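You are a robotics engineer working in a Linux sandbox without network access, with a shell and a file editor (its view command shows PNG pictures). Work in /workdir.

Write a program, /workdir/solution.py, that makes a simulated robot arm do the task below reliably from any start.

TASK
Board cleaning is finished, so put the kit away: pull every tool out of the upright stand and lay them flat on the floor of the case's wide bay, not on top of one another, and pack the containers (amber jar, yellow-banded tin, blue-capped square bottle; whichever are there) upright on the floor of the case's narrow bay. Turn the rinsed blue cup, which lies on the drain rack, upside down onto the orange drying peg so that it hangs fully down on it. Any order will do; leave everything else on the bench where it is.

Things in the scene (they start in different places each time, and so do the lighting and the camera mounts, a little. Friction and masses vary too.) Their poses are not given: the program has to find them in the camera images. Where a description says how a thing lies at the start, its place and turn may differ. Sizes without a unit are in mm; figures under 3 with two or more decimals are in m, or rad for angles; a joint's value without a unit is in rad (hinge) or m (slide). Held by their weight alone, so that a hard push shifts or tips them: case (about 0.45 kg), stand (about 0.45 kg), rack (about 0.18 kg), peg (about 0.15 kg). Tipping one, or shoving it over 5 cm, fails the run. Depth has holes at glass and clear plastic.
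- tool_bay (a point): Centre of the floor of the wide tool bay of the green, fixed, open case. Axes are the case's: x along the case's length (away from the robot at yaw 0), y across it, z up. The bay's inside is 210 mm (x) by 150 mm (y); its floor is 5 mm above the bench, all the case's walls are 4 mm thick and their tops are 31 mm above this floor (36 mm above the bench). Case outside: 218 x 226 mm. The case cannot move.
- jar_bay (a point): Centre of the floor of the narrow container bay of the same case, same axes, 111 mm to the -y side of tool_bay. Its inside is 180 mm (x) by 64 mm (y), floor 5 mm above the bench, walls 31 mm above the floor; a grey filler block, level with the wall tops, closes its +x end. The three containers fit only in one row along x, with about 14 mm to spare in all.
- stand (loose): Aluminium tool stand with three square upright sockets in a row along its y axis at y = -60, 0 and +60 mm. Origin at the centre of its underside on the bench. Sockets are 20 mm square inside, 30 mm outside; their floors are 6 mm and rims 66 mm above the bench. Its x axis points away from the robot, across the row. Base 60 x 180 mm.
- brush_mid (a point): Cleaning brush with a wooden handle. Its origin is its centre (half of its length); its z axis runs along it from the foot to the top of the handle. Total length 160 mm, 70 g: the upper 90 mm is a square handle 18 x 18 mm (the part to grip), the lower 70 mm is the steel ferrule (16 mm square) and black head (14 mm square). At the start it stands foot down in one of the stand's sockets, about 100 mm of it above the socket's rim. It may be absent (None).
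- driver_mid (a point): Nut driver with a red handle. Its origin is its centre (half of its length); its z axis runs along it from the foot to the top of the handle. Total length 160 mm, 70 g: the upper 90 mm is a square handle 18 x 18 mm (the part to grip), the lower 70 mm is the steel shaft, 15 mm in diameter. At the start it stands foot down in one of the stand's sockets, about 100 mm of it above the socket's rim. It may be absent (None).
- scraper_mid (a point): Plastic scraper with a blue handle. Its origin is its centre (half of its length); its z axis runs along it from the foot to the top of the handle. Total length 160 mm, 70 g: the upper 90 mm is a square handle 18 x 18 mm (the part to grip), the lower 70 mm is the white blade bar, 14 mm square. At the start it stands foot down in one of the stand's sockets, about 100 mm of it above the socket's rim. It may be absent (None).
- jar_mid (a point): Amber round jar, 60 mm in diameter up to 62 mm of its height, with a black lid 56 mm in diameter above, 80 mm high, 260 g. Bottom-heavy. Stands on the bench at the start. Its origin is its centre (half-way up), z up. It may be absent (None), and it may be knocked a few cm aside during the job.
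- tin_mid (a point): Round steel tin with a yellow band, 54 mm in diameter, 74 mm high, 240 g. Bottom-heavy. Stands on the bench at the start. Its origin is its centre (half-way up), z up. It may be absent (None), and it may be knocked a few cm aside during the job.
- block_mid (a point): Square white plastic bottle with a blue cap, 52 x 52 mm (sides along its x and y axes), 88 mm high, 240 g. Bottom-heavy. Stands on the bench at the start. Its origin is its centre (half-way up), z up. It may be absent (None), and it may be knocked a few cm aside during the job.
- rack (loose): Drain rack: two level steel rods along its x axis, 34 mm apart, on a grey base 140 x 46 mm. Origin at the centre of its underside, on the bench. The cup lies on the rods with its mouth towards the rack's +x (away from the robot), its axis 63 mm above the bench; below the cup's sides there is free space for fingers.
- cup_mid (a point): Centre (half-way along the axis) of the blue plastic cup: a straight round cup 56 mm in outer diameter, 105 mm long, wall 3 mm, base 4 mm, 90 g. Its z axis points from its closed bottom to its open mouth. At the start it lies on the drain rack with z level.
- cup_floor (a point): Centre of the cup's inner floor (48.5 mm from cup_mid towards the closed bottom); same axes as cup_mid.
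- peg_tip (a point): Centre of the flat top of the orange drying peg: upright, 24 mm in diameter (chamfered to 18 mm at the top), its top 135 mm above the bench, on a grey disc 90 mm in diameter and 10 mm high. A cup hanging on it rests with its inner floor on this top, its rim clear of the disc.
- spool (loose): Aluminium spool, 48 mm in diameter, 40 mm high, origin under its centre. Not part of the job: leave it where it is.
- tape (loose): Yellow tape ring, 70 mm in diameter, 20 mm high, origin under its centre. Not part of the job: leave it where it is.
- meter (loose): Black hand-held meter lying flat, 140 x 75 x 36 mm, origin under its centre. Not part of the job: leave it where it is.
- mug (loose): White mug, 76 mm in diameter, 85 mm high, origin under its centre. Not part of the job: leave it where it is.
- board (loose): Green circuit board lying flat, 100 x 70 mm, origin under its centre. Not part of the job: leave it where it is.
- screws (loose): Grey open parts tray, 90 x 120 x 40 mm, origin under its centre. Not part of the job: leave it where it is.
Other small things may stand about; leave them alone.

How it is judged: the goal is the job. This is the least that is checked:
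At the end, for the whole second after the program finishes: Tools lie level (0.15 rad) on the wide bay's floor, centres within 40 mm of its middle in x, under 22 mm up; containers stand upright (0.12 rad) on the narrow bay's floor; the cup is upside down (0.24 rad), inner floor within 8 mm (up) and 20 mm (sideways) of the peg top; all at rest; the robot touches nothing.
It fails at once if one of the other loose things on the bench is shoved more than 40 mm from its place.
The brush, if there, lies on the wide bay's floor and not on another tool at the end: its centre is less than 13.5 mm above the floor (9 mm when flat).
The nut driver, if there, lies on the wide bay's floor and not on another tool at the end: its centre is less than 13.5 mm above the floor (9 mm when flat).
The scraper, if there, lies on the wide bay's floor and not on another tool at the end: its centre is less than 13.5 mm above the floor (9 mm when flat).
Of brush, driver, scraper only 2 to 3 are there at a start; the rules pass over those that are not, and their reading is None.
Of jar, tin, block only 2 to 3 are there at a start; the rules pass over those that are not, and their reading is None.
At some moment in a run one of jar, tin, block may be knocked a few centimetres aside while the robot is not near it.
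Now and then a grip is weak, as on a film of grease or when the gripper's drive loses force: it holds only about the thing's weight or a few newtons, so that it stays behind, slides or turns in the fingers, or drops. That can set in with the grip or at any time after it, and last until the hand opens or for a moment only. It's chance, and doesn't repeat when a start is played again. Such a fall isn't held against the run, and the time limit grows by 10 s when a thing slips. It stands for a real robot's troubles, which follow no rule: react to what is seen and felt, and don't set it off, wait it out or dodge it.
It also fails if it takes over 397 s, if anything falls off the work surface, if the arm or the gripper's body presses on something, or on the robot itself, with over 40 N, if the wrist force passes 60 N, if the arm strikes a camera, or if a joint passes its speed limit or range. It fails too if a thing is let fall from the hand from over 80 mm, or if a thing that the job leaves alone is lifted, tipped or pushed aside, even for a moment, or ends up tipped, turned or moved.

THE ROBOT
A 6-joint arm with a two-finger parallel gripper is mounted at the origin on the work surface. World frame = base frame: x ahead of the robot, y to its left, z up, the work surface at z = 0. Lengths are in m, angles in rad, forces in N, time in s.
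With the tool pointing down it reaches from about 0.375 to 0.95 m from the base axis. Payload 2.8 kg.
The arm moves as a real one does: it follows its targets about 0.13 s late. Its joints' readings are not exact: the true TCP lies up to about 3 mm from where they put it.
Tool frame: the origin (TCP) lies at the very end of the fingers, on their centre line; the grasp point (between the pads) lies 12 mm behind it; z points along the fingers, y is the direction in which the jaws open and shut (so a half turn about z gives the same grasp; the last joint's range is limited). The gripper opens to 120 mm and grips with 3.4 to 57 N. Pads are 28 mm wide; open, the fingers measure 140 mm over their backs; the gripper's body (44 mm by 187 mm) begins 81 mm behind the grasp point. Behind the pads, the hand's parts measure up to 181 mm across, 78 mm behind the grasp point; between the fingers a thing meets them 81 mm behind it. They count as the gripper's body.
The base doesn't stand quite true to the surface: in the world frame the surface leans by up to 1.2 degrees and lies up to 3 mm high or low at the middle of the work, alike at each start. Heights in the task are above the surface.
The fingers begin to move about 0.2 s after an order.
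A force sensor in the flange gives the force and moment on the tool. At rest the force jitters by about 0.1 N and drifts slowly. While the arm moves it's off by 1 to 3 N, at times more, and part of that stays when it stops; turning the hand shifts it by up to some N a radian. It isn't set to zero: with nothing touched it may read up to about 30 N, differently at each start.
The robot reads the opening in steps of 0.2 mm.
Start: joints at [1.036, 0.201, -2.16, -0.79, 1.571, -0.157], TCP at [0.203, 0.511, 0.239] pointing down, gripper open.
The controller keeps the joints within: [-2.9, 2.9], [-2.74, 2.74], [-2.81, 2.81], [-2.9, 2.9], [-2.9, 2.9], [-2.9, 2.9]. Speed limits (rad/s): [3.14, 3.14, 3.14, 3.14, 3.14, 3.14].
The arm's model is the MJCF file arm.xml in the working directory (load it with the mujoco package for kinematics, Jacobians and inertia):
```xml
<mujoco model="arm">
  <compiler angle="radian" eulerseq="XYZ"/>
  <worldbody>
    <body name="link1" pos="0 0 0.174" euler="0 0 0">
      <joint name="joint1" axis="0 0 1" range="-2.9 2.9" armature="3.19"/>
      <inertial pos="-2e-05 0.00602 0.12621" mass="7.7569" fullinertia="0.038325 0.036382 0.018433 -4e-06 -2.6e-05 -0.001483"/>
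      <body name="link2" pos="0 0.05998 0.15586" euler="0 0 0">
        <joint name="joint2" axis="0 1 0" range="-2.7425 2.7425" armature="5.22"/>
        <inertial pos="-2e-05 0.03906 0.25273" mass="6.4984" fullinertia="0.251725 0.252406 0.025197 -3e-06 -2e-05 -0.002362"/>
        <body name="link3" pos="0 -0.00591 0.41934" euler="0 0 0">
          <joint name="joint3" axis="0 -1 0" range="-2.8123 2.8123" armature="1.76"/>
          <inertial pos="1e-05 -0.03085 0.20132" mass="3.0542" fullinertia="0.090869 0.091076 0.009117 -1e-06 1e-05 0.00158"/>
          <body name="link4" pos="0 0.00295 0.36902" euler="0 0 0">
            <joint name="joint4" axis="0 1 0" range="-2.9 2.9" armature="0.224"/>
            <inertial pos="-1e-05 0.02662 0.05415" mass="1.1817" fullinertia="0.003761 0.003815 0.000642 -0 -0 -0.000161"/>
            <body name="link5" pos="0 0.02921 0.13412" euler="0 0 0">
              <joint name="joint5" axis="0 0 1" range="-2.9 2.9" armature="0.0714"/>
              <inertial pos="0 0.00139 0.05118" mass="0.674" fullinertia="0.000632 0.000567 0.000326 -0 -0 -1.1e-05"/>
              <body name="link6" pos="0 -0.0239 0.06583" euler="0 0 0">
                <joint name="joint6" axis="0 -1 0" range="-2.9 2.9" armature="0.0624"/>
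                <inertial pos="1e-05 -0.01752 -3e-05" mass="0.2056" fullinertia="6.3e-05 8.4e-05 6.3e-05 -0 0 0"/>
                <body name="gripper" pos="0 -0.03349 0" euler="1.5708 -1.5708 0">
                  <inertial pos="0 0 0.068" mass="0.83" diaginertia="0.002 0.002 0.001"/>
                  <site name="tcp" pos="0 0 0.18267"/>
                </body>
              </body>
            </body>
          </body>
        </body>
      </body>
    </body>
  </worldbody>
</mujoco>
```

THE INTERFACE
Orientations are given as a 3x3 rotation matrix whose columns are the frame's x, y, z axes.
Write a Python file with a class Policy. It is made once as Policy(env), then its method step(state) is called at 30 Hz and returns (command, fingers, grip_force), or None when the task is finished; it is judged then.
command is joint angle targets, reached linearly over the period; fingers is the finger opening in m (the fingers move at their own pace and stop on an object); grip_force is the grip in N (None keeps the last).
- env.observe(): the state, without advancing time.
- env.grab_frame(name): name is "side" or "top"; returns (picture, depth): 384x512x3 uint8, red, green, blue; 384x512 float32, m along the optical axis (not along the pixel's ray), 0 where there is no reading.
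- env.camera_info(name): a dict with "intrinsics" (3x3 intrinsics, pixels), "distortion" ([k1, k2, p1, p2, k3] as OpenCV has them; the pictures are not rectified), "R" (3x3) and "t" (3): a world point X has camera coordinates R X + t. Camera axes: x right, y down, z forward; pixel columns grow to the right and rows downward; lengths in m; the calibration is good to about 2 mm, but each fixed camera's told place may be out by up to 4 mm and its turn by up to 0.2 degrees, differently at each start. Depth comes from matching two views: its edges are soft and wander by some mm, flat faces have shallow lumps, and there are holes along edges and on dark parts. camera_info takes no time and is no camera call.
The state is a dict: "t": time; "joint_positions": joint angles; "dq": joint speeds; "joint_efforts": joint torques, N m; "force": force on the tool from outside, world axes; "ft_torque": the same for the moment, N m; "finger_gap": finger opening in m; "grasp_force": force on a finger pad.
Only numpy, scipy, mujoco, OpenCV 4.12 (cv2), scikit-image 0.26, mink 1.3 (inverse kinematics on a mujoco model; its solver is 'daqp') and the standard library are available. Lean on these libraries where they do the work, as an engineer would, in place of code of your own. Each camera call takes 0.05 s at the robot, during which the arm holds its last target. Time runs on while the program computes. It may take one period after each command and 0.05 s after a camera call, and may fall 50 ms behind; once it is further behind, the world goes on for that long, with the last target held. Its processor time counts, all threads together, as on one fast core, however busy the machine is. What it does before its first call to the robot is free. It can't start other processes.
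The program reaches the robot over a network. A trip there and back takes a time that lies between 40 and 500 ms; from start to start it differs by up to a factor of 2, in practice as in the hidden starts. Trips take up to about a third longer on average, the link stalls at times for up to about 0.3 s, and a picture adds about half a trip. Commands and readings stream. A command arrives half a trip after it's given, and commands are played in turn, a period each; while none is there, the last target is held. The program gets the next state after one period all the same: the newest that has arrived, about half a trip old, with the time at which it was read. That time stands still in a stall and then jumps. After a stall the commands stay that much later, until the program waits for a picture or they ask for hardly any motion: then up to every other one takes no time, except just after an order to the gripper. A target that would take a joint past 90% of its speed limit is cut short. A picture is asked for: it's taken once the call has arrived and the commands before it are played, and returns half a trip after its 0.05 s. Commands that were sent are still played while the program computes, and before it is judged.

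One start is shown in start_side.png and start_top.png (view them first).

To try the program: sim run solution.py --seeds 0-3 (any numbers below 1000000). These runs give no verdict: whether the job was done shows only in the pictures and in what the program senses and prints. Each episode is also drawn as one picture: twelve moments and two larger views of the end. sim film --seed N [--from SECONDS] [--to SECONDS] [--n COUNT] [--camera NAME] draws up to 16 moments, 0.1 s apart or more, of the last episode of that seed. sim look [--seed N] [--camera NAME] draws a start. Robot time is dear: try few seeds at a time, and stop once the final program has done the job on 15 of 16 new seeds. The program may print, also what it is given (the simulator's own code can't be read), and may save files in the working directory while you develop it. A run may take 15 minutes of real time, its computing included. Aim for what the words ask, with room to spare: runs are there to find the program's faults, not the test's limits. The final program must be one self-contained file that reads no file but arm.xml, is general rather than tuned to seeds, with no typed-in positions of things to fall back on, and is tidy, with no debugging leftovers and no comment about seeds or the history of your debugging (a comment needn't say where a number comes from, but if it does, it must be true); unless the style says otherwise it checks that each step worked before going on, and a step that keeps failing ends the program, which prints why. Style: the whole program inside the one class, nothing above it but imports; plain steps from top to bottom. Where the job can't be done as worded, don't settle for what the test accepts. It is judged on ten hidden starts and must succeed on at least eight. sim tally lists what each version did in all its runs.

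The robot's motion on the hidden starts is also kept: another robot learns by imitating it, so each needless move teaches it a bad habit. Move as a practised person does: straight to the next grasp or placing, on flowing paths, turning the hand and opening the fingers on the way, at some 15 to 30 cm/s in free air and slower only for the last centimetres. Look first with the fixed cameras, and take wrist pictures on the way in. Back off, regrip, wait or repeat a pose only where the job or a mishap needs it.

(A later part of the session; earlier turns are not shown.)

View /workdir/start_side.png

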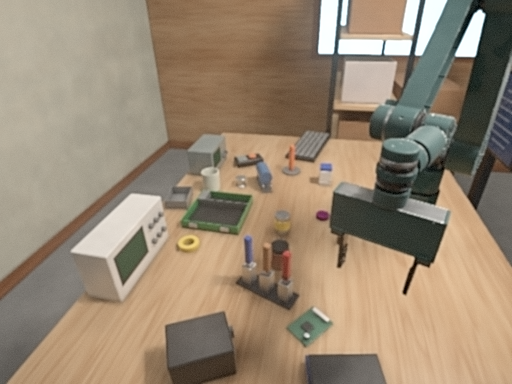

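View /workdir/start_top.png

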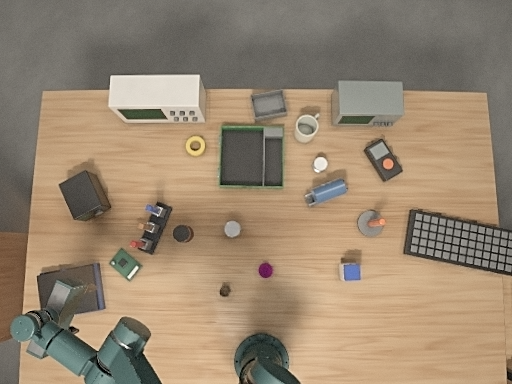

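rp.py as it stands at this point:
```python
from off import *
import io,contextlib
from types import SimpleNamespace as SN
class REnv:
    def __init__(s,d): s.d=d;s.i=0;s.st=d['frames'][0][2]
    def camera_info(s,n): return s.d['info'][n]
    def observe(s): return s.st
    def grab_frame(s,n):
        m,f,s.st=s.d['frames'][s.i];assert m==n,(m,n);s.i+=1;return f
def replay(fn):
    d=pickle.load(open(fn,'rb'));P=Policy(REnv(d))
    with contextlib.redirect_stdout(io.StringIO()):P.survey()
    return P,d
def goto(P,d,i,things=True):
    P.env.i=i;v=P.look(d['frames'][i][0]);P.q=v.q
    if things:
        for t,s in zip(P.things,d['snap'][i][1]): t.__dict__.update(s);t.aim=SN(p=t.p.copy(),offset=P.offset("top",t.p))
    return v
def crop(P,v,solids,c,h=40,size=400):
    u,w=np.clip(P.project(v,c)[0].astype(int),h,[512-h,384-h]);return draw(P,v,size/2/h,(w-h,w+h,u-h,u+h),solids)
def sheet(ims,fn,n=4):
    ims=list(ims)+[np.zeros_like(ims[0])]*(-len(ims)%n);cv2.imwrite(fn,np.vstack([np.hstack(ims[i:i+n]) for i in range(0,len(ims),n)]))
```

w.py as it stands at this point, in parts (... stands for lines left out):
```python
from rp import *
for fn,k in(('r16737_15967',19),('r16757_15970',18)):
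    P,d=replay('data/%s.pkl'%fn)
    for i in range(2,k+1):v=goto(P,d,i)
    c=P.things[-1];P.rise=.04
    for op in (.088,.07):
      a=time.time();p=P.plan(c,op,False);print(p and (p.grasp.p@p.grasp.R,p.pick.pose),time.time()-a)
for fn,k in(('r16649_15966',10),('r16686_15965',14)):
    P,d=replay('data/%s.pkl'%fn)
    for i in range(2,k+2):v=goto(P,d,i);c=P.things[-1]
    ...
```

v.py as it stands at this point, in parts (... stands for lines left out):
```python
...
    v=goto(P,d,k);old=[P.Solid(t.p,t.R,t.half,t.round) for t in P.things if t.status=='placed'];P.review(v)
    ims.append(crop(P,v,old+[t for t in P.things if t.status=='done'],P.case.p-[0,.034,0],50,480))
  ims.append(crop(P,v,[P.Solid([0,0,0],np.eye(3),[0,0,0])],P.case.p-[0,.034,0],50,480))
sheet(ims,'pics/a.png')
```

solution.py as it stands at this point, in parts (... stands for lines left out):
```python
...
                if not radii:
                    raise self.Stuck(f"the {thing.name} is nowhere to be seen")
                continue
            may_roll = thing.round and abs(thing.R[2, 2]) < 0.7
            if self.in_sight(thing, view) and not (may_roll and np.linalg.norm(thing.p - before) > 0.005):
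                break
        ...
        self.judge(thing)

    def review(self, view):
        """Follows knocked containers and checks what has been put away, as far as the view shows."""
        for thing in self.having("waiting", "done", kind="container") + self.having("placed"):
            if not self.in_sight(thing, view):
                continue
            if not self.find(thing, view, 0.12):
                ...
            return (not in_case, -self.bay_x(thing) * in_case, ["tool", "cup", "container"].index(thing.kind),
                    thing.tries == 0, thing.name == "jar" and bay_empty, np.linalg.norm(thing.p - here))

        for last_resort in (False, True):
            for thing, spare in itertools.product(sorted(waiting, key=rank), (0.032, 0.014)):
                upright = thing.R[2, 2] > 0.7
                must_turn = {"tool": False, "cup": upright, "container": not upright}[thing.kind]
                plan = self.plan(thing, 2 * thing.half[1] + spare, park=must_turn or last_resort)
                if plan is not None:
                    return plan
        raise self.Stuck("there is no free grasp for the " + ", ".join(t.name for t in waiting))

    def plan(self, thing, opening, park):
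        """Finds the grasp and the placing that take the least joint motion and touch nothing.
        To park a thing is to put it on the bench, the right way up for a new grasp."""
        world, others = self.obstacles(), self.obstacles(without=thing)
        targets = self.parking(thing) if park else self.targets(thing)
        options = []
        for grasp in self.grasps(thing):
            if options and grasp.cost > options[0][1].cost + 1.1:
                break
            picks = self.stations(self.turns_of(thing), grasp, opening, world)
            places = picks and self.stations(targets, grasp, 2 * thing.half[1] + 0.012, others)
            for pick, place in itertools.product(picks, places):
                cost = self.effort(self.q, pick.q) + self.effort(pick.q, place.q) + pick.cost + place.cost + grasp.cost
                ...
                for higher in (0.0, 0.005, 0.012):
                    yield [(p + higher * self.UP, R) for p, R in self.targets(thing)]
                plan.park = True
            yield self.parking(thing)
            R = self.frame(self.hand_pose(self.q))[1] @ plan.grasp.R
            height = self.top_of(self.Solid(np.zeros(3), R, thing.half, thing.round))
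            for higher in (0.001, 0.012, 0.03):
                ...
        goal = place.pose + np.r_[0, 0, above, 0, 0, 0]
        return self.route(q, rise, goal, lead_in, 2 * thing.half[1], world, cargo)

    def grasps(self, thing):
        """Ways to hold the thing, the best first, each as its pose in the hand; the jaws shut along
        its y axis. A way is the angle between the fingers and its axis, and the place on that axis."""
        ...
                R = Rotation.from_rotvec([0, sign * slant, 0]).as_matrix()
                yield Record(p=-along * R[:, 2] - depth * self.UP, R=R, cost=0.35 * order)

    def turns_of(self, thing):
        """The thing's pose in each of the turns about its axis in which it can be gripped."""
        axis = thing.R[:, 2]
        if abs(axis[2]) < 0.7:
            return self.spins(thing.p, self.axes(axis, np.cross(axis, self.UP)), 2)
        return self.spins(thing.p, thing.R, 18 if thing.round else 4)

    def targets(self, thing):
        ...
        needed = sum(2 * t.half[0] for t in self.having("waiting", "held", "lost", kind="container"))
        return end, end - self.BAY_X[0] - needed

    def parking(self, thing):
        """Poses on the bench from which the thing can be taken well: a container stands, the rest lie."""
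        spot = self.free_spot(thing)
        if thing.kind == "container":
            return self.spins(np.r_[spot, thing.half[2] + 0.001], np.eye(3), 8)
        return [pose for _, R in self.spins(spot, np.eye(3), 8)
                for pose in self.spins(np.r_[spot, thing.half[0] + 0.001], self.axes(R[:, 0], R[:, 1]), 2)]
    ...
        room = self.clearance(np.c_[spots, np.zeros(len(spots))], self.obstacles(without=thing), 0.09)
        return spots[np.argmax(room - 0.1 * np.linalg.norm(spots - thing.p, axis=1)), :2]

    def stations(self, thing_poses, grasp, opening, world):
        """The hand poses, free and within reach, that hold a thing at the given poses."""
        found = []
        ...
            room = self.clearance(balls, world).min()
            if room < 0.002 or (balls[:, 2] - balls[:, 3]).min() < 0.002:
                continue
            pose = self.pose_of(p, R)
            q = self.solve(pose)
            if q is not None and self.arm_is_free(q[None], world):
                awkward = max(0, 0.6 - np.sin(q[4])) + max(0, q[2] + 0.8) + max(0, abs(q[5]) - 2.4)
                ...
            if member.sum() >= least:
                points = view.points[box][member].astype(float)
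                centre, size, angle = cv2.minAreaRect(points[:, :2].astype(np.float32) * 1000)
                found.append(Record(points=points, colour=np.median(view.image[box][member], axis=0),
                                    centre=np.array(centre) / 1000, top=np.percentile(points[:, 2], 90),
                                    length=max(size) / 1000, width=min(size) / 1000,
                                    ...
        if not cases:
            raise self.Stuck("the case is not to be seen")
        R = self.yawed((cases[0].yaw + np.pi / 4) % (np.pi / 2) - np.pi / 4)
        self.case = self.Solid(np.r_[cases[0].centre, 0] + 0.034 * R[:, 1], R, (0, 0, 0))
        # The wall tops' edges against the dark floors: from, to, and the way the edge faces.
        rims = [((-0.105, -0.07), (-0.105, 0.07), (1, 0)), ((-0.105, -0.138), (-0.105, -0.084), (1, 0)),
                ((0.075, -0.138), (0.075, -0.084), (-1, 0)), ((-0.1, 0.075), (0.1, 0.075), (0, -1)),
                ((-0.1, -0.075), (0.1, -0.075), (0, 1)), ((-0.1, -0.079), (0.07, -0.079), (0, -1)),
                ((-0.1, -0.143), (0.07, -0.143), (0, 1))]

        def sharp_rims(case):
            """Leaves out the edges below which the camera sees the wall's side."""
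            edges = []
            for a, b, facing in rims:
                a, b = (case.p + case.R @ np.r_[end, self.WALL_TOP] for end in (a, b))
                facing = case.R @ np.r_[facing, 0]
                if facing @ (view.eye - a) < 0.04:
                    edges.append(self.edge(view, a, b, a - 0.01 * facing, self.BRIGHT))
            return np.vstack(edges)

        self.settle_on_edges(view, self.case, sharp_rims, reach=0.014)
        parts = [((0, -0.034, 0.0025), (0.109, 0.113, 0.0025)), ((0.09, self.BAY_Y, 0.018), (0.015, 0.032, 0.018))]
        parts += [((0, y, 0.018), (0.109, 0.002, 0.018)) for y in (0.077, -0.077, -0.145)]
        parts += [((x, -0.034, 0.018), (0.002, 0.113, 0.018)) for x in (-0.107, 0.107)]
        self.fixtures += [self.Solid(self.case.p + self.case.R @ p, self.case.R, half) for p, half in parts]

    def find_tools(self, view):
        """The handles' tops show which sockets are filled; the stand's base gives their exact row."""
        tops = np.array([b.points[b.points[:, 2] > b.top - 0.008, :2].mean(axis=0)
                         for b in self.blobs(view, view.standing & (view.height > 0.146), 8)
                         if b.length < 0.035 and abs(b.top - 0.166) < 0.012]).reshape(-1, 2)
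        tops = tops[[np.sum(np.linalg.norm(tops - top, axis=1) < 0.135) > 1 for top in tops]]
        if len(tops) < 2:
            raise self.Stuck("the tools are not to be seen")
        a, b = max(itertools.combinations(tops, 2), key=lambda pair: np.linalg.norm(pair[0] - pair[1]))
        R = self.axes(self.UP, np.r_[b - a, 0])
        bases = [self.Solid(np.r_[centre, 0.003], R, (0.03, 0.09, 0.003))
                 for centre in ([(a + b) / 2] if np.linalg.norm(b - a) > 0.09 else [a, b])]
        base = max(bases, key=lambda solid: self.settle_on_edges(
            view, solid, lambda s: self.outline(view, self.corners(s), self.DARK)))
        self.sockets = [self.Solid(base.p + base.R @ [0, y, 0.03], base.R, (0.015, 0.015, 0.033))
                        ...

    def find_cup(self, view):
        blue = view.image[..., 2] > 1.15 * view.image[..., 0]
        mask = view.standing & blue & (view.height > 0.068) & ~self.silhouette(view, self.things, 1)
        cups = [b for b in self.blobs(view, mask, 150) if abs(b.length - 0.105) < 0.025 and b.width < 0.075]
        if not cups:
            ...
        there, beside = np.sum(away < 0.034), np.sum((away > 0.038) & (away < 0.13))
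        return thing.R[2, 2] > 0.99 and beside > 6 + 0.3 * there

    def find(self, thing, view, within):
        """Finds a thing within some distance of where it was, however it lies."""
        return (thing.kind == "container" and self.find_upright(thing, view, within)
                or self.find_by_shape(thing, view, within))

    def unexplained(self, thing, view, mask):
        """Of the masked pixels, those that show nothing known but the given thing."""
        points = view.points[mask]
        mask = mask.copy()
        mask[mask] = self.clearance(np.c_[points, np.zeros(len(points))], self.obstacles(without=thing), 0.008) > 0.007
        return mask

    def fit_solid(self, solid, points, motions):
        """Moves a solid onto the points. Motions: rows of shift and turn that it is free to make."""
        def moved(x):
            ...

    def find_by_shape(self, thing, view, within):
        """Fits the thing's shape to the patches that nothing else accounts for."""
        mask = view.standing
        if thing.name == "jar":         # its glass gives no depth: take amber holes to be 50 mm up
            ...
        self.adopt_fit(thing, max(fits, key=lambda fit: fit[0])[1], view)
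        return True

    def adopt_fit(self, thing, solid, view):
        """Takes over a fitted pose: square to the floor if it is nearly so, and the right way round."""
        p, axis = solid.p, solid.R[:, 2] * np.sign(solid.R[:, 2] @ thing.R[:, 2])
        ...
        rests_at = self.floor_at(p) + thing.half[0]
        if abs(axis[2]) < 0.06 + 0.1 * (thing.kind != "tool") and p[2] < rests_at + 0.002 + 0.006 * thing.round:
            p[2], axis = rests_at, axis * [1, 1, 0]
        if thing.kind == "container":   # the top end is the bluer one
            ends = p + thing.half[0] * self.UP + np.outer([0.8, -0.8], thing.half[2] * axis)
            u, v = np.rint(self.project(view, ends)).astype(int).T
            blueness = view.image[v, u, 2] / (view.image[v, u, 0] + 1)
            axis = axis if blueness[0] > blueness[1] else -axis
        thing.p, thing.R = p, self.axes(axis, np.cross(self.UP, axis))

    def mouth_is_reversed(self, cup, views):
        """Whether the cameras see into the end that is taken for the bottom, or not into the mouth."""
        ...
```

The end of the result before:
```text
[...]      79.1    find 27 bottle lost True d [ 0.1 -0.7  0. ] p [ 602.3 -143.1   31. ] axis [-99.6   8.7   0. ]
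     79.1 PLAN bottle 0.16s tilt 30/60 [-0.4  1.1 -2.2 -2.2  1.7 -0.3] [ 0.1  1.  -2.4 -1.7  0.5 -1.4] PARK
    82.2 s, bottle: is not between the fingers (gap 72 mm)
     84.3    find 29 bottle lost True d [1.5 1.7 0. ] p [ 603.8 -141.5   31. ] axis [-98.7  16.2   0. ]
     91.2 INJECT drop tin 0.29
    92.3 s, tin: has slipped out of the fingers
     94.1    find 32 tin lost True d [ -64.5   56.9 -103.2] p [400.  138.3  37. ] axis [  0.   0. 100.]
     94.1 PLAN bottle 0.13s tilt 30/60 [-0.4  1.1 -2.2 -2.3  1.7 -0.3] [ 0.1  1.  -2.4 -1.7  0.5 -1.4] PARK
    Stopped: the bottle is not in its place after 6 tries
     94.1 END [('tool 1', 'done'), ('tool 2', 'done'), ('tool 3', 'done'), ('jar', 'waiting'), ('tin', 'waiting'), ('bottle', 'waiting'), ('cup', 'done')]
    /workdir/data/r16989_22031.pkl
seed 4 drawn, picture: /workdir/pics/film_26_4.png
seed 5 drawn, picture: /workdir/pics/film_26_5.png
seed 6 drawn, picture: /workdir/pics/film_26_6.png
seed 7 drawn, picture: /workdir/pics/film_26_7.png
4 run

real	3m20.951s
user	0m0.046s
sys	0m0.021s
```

```bash
cd /workdir; export OMP_NUM_THREADS=1; cat > show.py <<'E'
from rp import *
ims=[]
for a in sys.argv[1:]:
    fn,name,*ks=a.split(':');P,d=replay('data/%s.pkl'%fn)
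    for k in map(int,ks):
        for i in range(2,k+1) if k==int(ks[0]) else [k]:v=goto(P,d,i)
        t=[t for t in P.things if t.name==name.replace('_',' ')][0]
        if d['frames'][k][0]=='top':
            if t.status=='lost':print(P.find(t,v,.6),t.p,t.R[:,2])
        u,w=np.clip(P.project(v,t.p)[0].astype(int),35,[512-35,384-35]);sl=np.s_[w-35:w+35,u-35:u+35]
        ims.append(crop(P,v,[t],t.p,35,420))
        im=cv2.applyColorMap(np.clip(v.height/.12*255,0,255).astype('uint8'),cv2.COLORMAP_TURBO);im[v.depth==0]=255
        ims.append(cv2.resize(im[sl],(420,420),interpolation=0))
sheet(ims,'pics/a.png',4)
E
python show.py r16937_22029:bottle:20 r16998_22030:jar:24:25:35 r16989_22031:bottle:19:21 r16998_22030:cup:14 r16989_22031:cup:15
```

View /workdir/pics/a.png

```text
True [ 0.4968 -0.2198  0.0415] [-0.2826 -0.862  -0.4208]
False [ 0.6128 -0.16    0.0862] [-0.003   0.0112  0.9999]
True [ 0.6144 -0.1561  0.0672] [ 0.0058 -0.9497 -0.3132]
True [ 0.6129 -0.1635  0.0627] [ 0.0032 -0.9168 -0.3994]
True [ 0.6022 -0.1432  0.031 ] [-0.9971  0.0763  0.    ]
True [ 0.6039 -0.1432  0.031 ] [-0.9941  0.1083  0.    ]
True [ 0.3035 -0.0672  0.028 ] [0.8442 0.536  0.    ]
True [ 0.4737 -0.3954  0.0845] [ 0.1286 -0.0527 -0.9903]
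```

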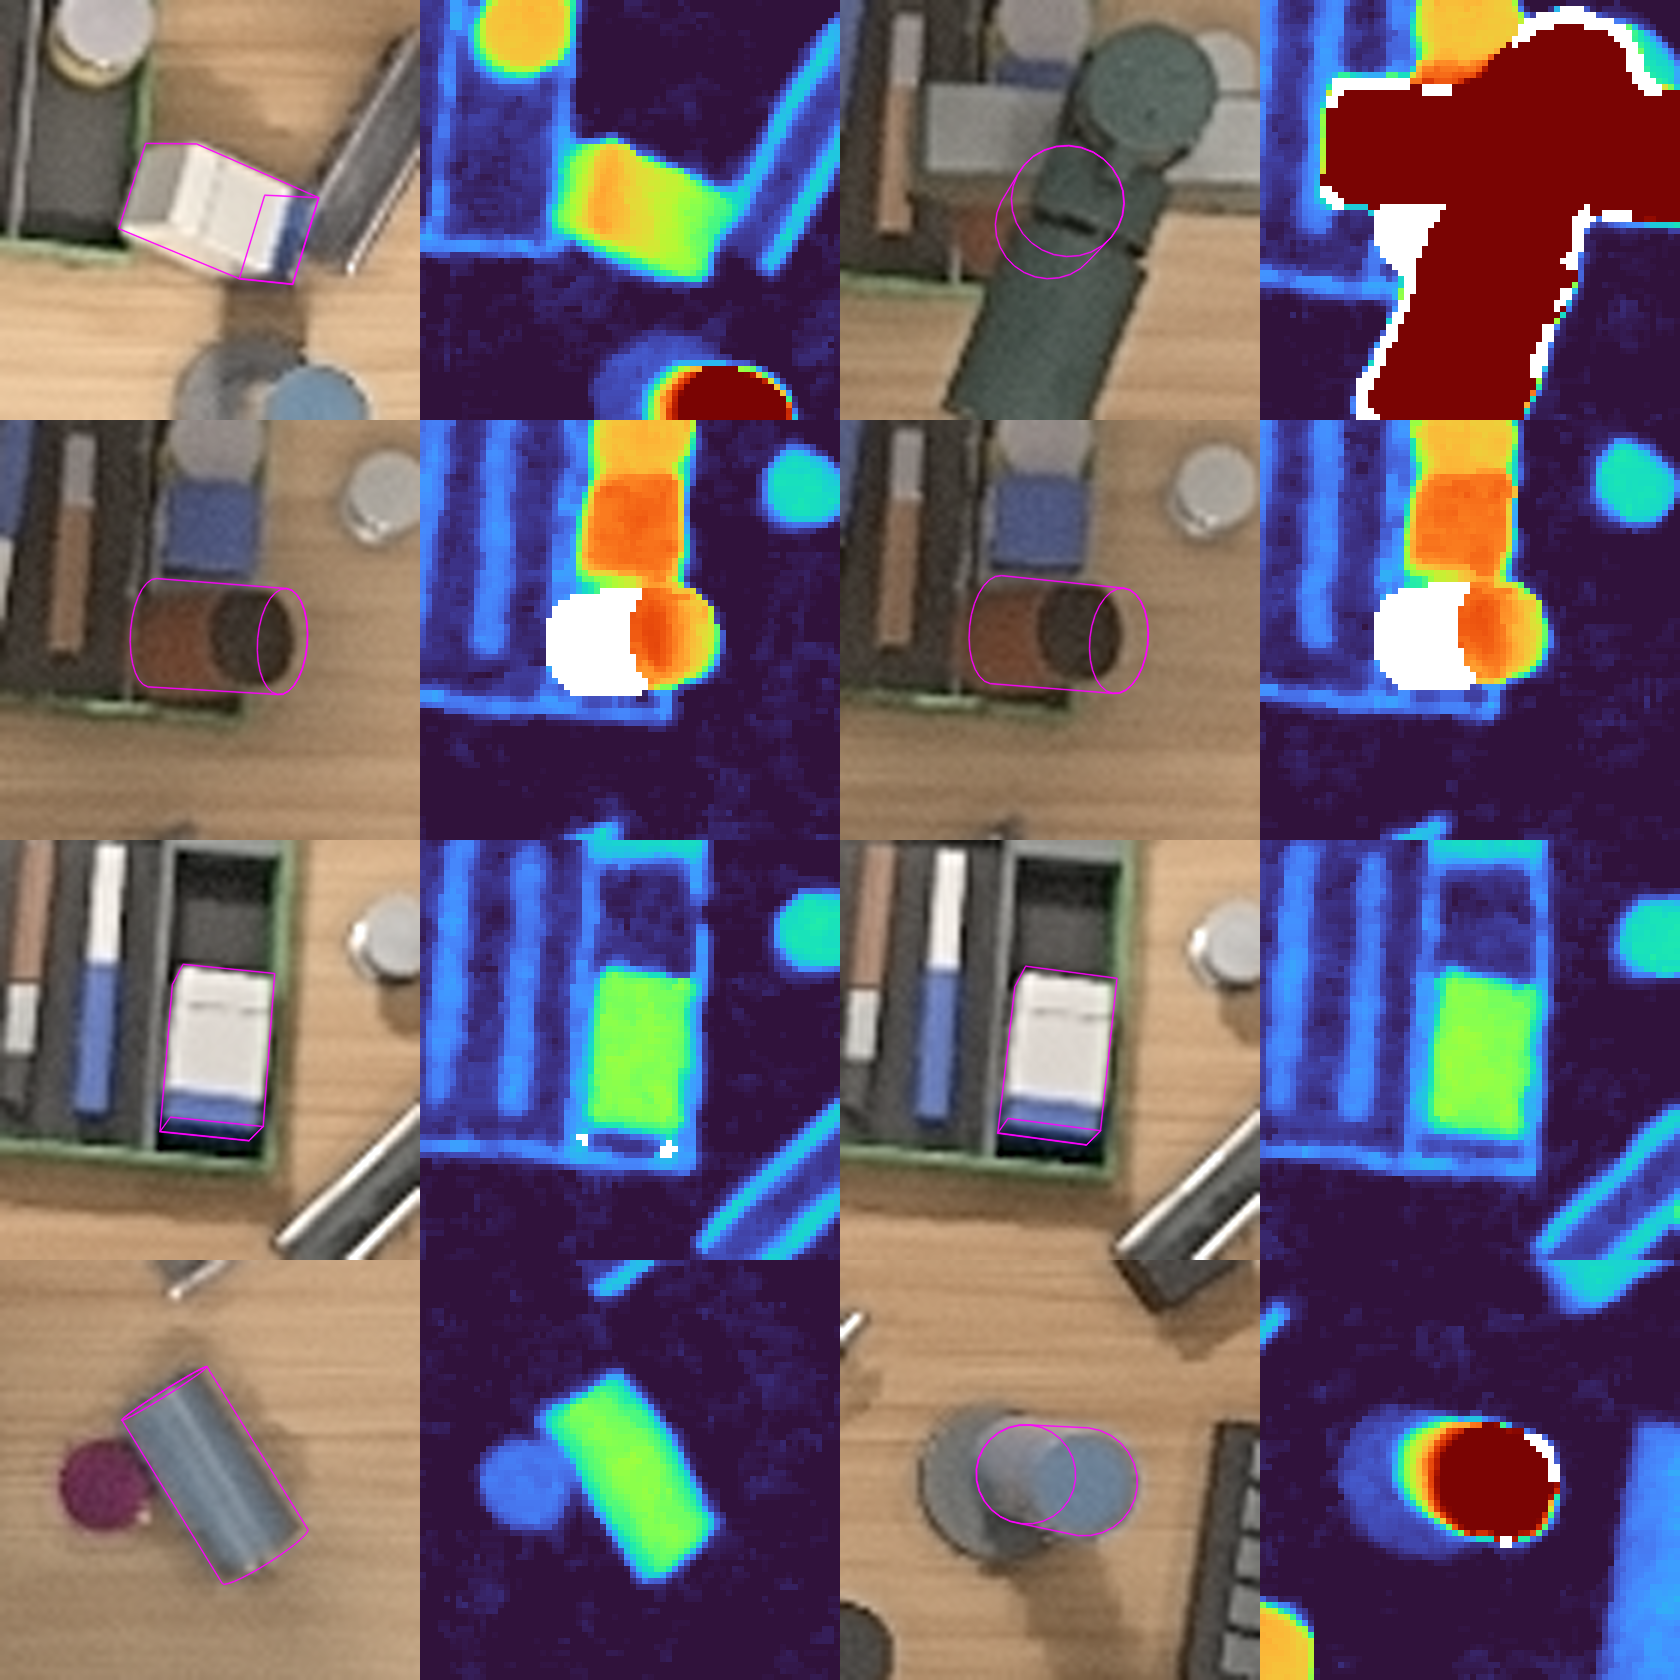

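```bash
cd /workdir; export OMP_NUM_THREADS=1; python - <<'E'
exec(open('ed.py').read())
# --- case tracking
between("        self.case = self.Solid(np.r_[cases[0]","    def find_tools",'''        self.case = self.Solid(np.r_[cases[0].centre, 0] + 0.034 * R[:, 1], R, (0, 0, 0))
        self.settle_on_edges(view, self.case, lambda case: self.case_rims(case, view), reach=0.014)
        parts = [((0, -0.034, 0.0025), (0.109, 0.113, 0.0025)), ((0.09, self.BAY_Y, 0.018), (0.015, 0.032, 0.018))]
        parts += [((0, y, 0.018), (0.109, 0.002, 0.018)) for y in (0.077, -0.077, -0.145)]
        parts += [((x, -0.034, 0.018), (0.002, 0.113, 0.018)) for x in (-0.107, 0.107)]
        self.case_parts = [self.Solid(self.case.p + self.case.R @ p, self.case.R, half) for p, half in parts]
        self.fixtures += self.case_parts

    def case_rims(self, case, view):
        """The wall tops' edges against the dark floors, but for those where the wall's side shows."""
        edges = []
        for a, b, facing in (((-0.105, -0.07), (-0.105, 0.07), (1, 0)), ((-0.105, -0.138), (-0.105, -0.084), (1, 0)),
                             ((0.075, -0.138), (0.075, -0.084), (-1, 0)), ((-0.1, 0.075), (0.1, 0.075), (0, -1)),
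                             ((-0.1, -0.075), (0.1, -0.075), (0, 1)), ((-0.1, -0.079), (0.07, -0.079), (0, -1)),
                             ((-0.1, -0.143), (0.07, -0.143), (0, 1))):
            a, b = (case.p + case.R @ np.r_[end, self.WALL_TOP] for end in (a, b))
            facing = case.R @ np.r_[facing, 0]
            if facing @ (view.eye - a) < 0.04:
                edges.append(self.edge(view, a, b, a - 0.01 * facing, self.BRIGHT))
        return np.vstack(edges)

    def follow_case(self, view):
        """If a fall or a knock has shifted the case, moves it here too, with what is in it."""
        if np.mean(view.robot[self.silhouette(view, self.case_parts, 0)]) > 0.15:
            return
        old, new = self.case, self.Solid(self.case.p, self.case.R, self.case.half)
        score = self.settle_on_edges(view, new, lambda case: self.case_rims(case, view), reach=0.014)
        turn = new.R @ old.R.T
        self.dbg=((new.p-old.p)*1e3,turn[1,0]*100,score)
        if score > 0.5 and np.linalg.norm(new.p - old.p) + 0.1 * abs(turn[1, 0]) > 0.0025:
            print(f"{self.state['t']:.1f} s, case: has been shifted")
            for solid in self.case_parts + [t for t in self.having("placed", "done") if self.floor_at(t.p)]:
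                solid.p, solid.R = new.p + turn @ (solid.p - old.p), turn @ solid.R
            self.case = new

''')
rep('''as far as the view shows."""
''','''as far as the view shows."""
        self.follow_case(view)
''')
# --- planning
between("        for last_resort in (False, True):","        raise self.Stuck(\"there is no free",'''        for last_resort in (False, True):
            for thing, spare in itertools.product(sorted(waiting, key=rank), (0.032, 0.014)):
                upness = thing.R[2, 2]
                must_turn = {"tool": False, "cup": upness > 0.7, "container": upness < 0.993}[thing.kind]
                for any_way in (False, True) if must_turn else (last_resort,):
                    plan = self.plan(thing, 2 * thing.half[1] + spare, must_turn or last_resort, any_way)
                    if plan is not None:
                        return plan
''')
rep("def plan(self, thing, opening, park):","def plan(self, thing, opening, park, any_way):")
rep('''        To park a thing is to put it on the bench, the right way up for a new grasp."""''','''        To park a thing is to put it on a free spot of the bench for a better grasp."""''')
rep("targets = self.parking(thing) if park else self.targets(thing)\n        options","targets = self.parking(thing, any_way) if park else self.targets(thing)\n        options")
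rep("in self.grasps(thing):","in self.grasps(thing, any_way):")
rep('''            picks = self.stations(self.turns_of(thing), grasp, opening, world)
''','''            closes = [pose for pose in self.turns_of(thing) if self.hand_room(pose, grasp, 2 * thing.half[1], others) > 0]
            picks = self.stations(closes, grasp, opening, world)
''')
rep("            yield self.parking(thing)\n","            yield self.parking(thing, False)\n            yield self.parking(thing, True)\n")
between("    def grasps(self","    def turns_of",'''    def grasps(self, thing, any_way):
        """Ways to hold the thing, the best first, each as its pose in the hand; the jaws shut along
        its y axis. A way is the angle between the fingers and the thing's axis, the place on that
        axis, and how far the fingertips reach past it."""
        upness = thing.R[2, 2]
        if thing.kind == "tool":
            ways = ([(slant, 0.005) for slant in (115, 125, 135)] if upness > 0.7 else
                    [(90, along) for along in (0, 0.03, -0.03, 0.055, -0.055)] + [(120, 0), (60, 0)])
            if any_way:
                ways = itertools.product((90, 60, 120, 45, 135), (0, 0.035, -0.035, 0.065, -0.065))
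            # The pads' corners are to stay 3 mm above the underside of the lying tool.
            ways = [(slant, along, (0.006 - 0.014 * abs(np.cos(np.radians(slant)))) / np.sin(np.radians(slant)))
                    for slant, along in ways]
        elif any_way:
            ways = [(slant, along * thing.half[2], depth) for depth in (0.012, 0.002, -0.008)
                    for along in (0, -0.6, 0.6) for slant in (90, 120, 60, 145, 35, 180)]
        elif thing.kind == "cup":
            slants = (135, 120) if upness > 0.7 else (0, 30) if upness < -0.7 else (57, 69, 45, 78)
            ways = [(slant, along, 0.012) for along in (-0.006, -0.025, 0.02, -0.04, 0.036) for slant in slants]
        else:
            ways = [(180, 0.02, 0.012)] if upness > 0.7 else [(slant, 0.012, 0.012) for slant in (135, 120, 150)]
        for order, (slant, along, depth) in enumerate(ways):
            for sign in (1, -1) if slant % 180 else (1,):
                R = Rotation.from_euler("y", sign * slant, degrees=True).as_matrix()
                yield Record(p=-along * R[:, 2] - depth * self.UP, R=R, cost=0.35 * order)

''')
rep('''        if abs(axis[2]) < 0.7:
            return self.spins(thing.p, self.axes(axis, np.cross(axis, self.UP)), 2)
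        return self.spins(thing.p, thing.R, 18 if thing.round else 4)''','''        if abs(axis[2]) < 0.7 and thing.round:
            return self.spins(thing.p, self.axes(axis, np.cross(axis, self.UP)), 2)
        return self.spins(thing.p, thing.R, 18 if thing.round else 4)''')
rep("def parking(self, thing):","def parking(self, thing, lying):")
rep('''Poses on the bench from which the thing can be taken well: a container stands, the rest lie."""''','''Poses on a free spot of the bench. A container stands, unless it is to be left lying."""''')
rep('''        if thing.kind == "container":
            return self.spins(np.r_[spot''','''        if thing.kind == "container" and not lying:
            return self.spins(np.r_[spot''')
between("    def stations(","            pose = self.pose_of(p, R)",'''    def hand_room(self, thing_pose, grasp, opening, world):
        """How clear the hand is when it holds a thing so; negative if the fingers do not point down."""
        R = thing_pose[1] @ grasp.R.T
        if R[2, 2] > -0.15:
            return -1.0
        balls = self.hand_balls(opening)
        balls[:, :3] = (balls[:, :3] - grasp.p) @ R.T + thing_pose[0]
        return min(self.clearance(balls, world).min(), 4 * (balls[:, 2] - balls[:, 3]).min())

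    def stations(self, thing_poses, grasp, opening, world):
        """The hand poses, free and within reach, that hold a thing at the given poses."""
        found = []
        for p, R in thing_poses:
            room = self.hand_room((p, R), grasp, opening, world)
            if room < 0.002:
                continue
''')
rep("            pose = self.pose_of(p, R)\n","            pose = self.pose_of(p - R @ grasp.R.T @ grasp.p, R @ grasp.R.T)\n")
rep("min(self.clearance(balls, world).min(), 4 * (balls[:, 2] - balls[:, 3]).min())","min(self.clearance(balls, world).min(), (balls[:, 2] - balls[:, 3]).min())")
# --- finding
rep("may_roll = thing.round and abs(thing.R[2, 2]) < 0.7","may_roll = thing.round and thing.R[2, 2] == 0")
between("    def find(self","    def unexplained",'''    def find(self, thing, view, within):
        """Finds a thing within some distance of where it was, however it lies."""
        if thing.kind == "container":
            if self.find_upright(thing, view, within):
                return True
            lid = self.lid_of(thing)
            if thing.status != "lost" and np.mean(abs(view.height[self.silhouette(view, [lid], 0)] - lid.p[2]) < 0.005) > 0.6:
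                return True         # its top is still there, but runs together with a neighbour's
        return self.find_by_shape(thing, view, within)

''')
between("    def fit_solid","    def adopt_fit",'''    def fit_solid(self, solid, points, motions, through=()):
        """Moves a solid onto the points. Motions: rows of shift and turn that it is free to make.
        Through: rows of points along rays that must pass through the solid."""
        def moved(x):
            twist = x @ motions
            return self.Solid(solid.p + twist[:3], Rotation.from_rotvec(twist[3:] / 0.05).as_matrix() @ solid.R,
                              solid.half, solid.round)

        def misfit(x):
            trial = moved(x)
            missed = self.distance(trial, through.reshape(-1, 3)).reshape(len(through), -1).min(axis=1) if len(through) else []
            return np.r_[self.distance(trial, points), np.maximum(missed, 0), 0.1 * x]

        fit = least_squares(misfit, np.zeros(len(motions)), loss="soft_l1", f_scale=0.002, x_scale=0.01, max_nfev=15)
        return moved(fit.x), np.minimum(abs(fit.fun[:-len(motions)]), 0.01).mean()

    def find_by_shape(self, thing, view, within):
        """Fits the thing's shape to the patches that nothing else accounts for."""
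        mask, glass = view.standing, np.zeros((0, 3))
        if thing.name == "jar":         # its glass gives no depth: the rays of amber holes stand in for it
            amber = (view.depth == 0) & (view.image[..., 0] > 1.3 * view.image[..., 2]) & ~view.robot
            amber = ndimage.binary_opening(amber, np.ones((3, 3)))
            rays = view.camera.rays[amber] / view.camera.rays[amber][:, 2:]
            view = Record(**{**vars(view), "points": view.points.copy()})
            view.points[amber] = view.eye + rays * (0.05 - view.eye[2])
            mask = mask | amber
        near = np.linalg.norm(view.points[..., :2] - thing.p[:2].astype(np.float32), axis=2) < within
        mask = ndimage.binary_opening(self.unexplained(thing, view, mask & near), np.ones((3, 3)))
        fits = []
        for blob in sorted(self.blobs(view, mask, 20), key=lambda b: -len(b.points))[:3]:
            if thing.kind == "tool" and blob.top > 0.15:
                p, R = self.in_socket(blob.centre)
                if np.linalg.norm(blob.points[blob.points[:, 2] > 0.14, :2].mean(axis=0) - p[:2]) < 0.02:
                    thing.p, thing.R = p, R
                    return True
            every = 1 + len(blob.points) // 200
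            points, glass = blob.points[blob.measured][::every], blob.points[~blob.measured][::every] - view.eye
            through = view.eye + glass[:, None] * np.linspace(0.97, 1.03, 7)[:, None]
            if len(points) < 12:
                continue
            flat = self.yawed(blob.yaw)
            leaning = [self.axes(self.UP + way * flat[:, 0], flat[:, 1]) for way in (0.7, -0.7) if thing.kind != "tool"]
            for R in [flat, self.axes(flat[:, 0], flat[:, 1]), self.axes(flat[:, 1], flat[:, 0])] + leaning:
                height = abs(R[2]) @ thing.half
                if blob.top > 2 * height - 0.025:
                    start = self.Solid(np.r_[blob.centre, blob.top - height], R, thing.half, thing.round)
                    solid, misfit = self.fit_solid(start, points, np.eye(6), through)
                    if misfit < 0.005 and -0.012 < self.corners(solid)[:, 2].min():
                        aloft = max(0, self.corners(solid)[:, 2].min() - 0.008)
                        fits.append((len(blob.points) * (0.006 - misfit - 0.02 * aloft), solid))
        if not fits:
            return False
        self.adopt_fit(thing, max(fits, key=lambda fit: fit[0])[1], view)
        return True

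''')
rep("mask, glass = view.standing, np.zeros((0, 3))","mask = view.standing")
rep("found.append(Record(points=points, colour","found.append(Record(points=points, measured=view.depth[box][member] > 0,\n                                    colour")
rep("        thing.p, thing.R = p, self.axes(axis, np.cross(self.UP, axis))\n","""        flat_on_a_side = thing.round or thing.kind == "tool" or axis[2] == 0
        thing.p, thing.R = p, self.axes(axis, np.cross(self.UP, axis) if flat_on_a_side else solid.R[:, 1])
""")
save()
E
python show.py r16937_22029:bottle:20 r16998_22030:jar:25:29:35 r16989_22031:bottle:19 r16998_22030:cup:14 r17013_22027:bottle:23 r16757_15970:cup:16
cat > w.py <<'E'
from rp import *
import glob
np.set_printoptions(precision=1)
for fn,k,n in(('r16937_22029',20,'bottle'),('r16998_22030',25,'jar'),('r16989_22031',19,'bottle'),('r16998_22030',14,'cup'),('r16737_15967',17,'cup')):
    P,d=replay('data/%s.pkl'%fn)
    for i in range(2,k+1):v=goto(P,d,i)
    t=[t for t in P.things if t.name==n][0];P.review(v);P.find(t,v,.6);t.status='waiting';a=time.time()
    try:p=P.choose_plan([t]);print(n,p.park,p.grasp.p@p.grasp.R*1e3,p.pick.pose*100,p.place.pose*100,time.time()-a)
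    except P.Stuck as e:print(e)
for fn in sorted(glob.glob('data/r1*.pkl'))[:9]:
    P,d=replay(fn);o=[]
    for i,f in enumerate(d['frames']):
        if i<2:continue
        v=goto(P,d,i)
        if f[0]=='top':
            P.dbg=None;P.follow_case(v)
            if P.dbg:o.append('%s%.1f/%.2f'%(P.dbg[0][:2],*P.dbg[1:]))
    print(*o)
E
python w.py
```

View /workdir/pics/a.png

```text
True [ 0.4968 -0.2198  0.0415] [-0.2825 -0.8618 -0.4213]
True [ 0.6153 -0.1561  0.051 ] [-0.0152 -0.6443  0.7647]
True [ 0.6142 -0.1566  0.05  ] [-0.048  -0.647   0.7609]
True [ 0.6158 -0.1562  0.0508] [-0.0146 -0.5525  0.8334]
True [ 0.6022 -0.1432  0.031 ] [-0.9971  0.0763  0.    ]
True [ 0.3035 -0.0672  0.028 ] [0.8442 0.536  0.    ]
True [0.5773 0.0826 0.026 ] [ 0.9224  0.3861 -0.    ]
True [ 0.5592 -0.2249  0.028 ] [ 0.7015 -0.7126  0.    ]
bottle True [12.   0.  26.4] [  50.5  -19.2    4.2   43.4   -6.9 -187.3] [  46.   -35.4    1.5   -0.     0.  -157.1] 0.21321702003479004
83.0 s, case: has been shifted
jar True [ 0.  0. -8.] [ 61.3 -16.1   5.7  68.9  -7.2  -6.4] [ 60.  -28.    4.9  -0.   -0.   -0. ] 0.1566011905670166
bottle True [8. 0. 0.] [ 60.2 -14.3   3.9   0.    0.   -7.6] [44.  -8.   3.5  0.   0.   0. ] 0.1633601188659668
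cup True [10.4  0.  37.5] [ 27.2  -8.7   1.8 -28.1  44.2  56.6] [ 41.3   5.3   1.9 -37.   37.   78.5] 0.2973957061767578
cup False [10.1  0.  18.5] [  62.6  -23.4    1.8  -55.1  -16.8 -127.6] [ 38.1 -25.4  10.6 -86.2  49.7 104.7] 0.26999378204345703
[0.  0.1]-0.1/0.89 [-0.9  0. ]0.8/0.81 [-0.1  0. ]0.1/0.89 [0. 0.]0.0/0.89 [0. 0.]0.0/0.89 [0. 0.]0.0/0.89
[0. 0.]0.0/0.85 [0. 0.]0.0/0.84 [-0.6  0. ]0.1/0.76 [ 0.  -0.2]-0.1/0.83
56.4 s, case: has been shifted
[0. 0.]-0.1/0.77 [0. 0.]-0.1/0.74 [-0.9  0. ]0.8/0.65 [0. 0.]0.0/0.75 [0. 0.]0.0/0.76 [0. 0.]0.0/0.76 [0. 0.]0.0/0.75 [-0.4  0.3]0.5/0.62 [-0.9  2.3]-0.5/0.62
[-0.2  0. ]0.0/0.83 [-0.1 -0.1]-0.1/0.83 [-1.1  0. ]0.3/0.75 [-0.3  0. ]0.3/0.81 [-0.3  0. ]0.3/0.82 [-0.3  0. ]0.3/0.81 [ 0.  -0.1]-0.1/0.82 [-0.6  0.9]-0.1/0.73 [-0.4  0.9]-0.1/0.73
[0. 0.]0.1/0.85 [0. 0.]0.1/0.85 [0. 0.]0.1/0.80 [-0.4  0.2]0.3/0.77 [-0.3  0.7]-0.5/0.64 [-0.1  0.2]0.1/0.81 [-0.1  0.2]0.5/0.78 [-0.3  0.7]0.1/0.76
[0.1 0.1]-0.1/0.84 [0.3 0.1]-0.3/0.84 [ 0.3 -0.1]-0.3/0.81 [-0.2  0. ]-0.1/0.84 [-0.3 -0.1]-0.3/0.83
[ 0.1 -0.1]-0.1/0.84 [ 0.1 -0.1]-0.1/0.84 [ 0.1 -0.1]-0.1/0.84 [ 0.1 -0.1]-0.1/0.84 [ 0.1 -0.1]-0.1/0.83 [ 0.1 -0.1]-0.1/0.82 [ 0.1 -0.1]-0.1/0.82 [ 0.1 -0.1]-0.1/0.83 [ 0.1 -0.1]-0.1/0.82
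[0.  0.1]-0.1/0.84 [0.  0.1]-0.1/0.84 [0.  0.3]-0.1/0.73 [0. 0.]-0.1/0.73 [0. 0.]-0.1/0.73 [0. 0.]-0.1/0.73 [0. 0.]-0.1/0.73 [0.1 0.1]0.1/0.70 [0. 0.]0.0/0.68 [0.1 0.3]0.1/0.67 [0. 0.]-0.2/0.72 [ 0.  -0.8]0.3/0.78 [ 0.  -0.8]0.3/0.80
[ 0.  -0.1]-0.1/0.78 [ 0.  -0.1]-0.1/0.78 [ 0.  -0.5]-0.1/0.78 [ 0.  -0.1]-0.1/0.78 [ 0.  -0.1]-0.1/0.77 [ 0.3 -0.2]-0.3/0.74 [ 1.  -0.1]-0.3/0.66 [0.6 0.3]0.3/0.72 [0.5 0.2]0.0/0.72 [0.3 1.2]0.8/0.74
```

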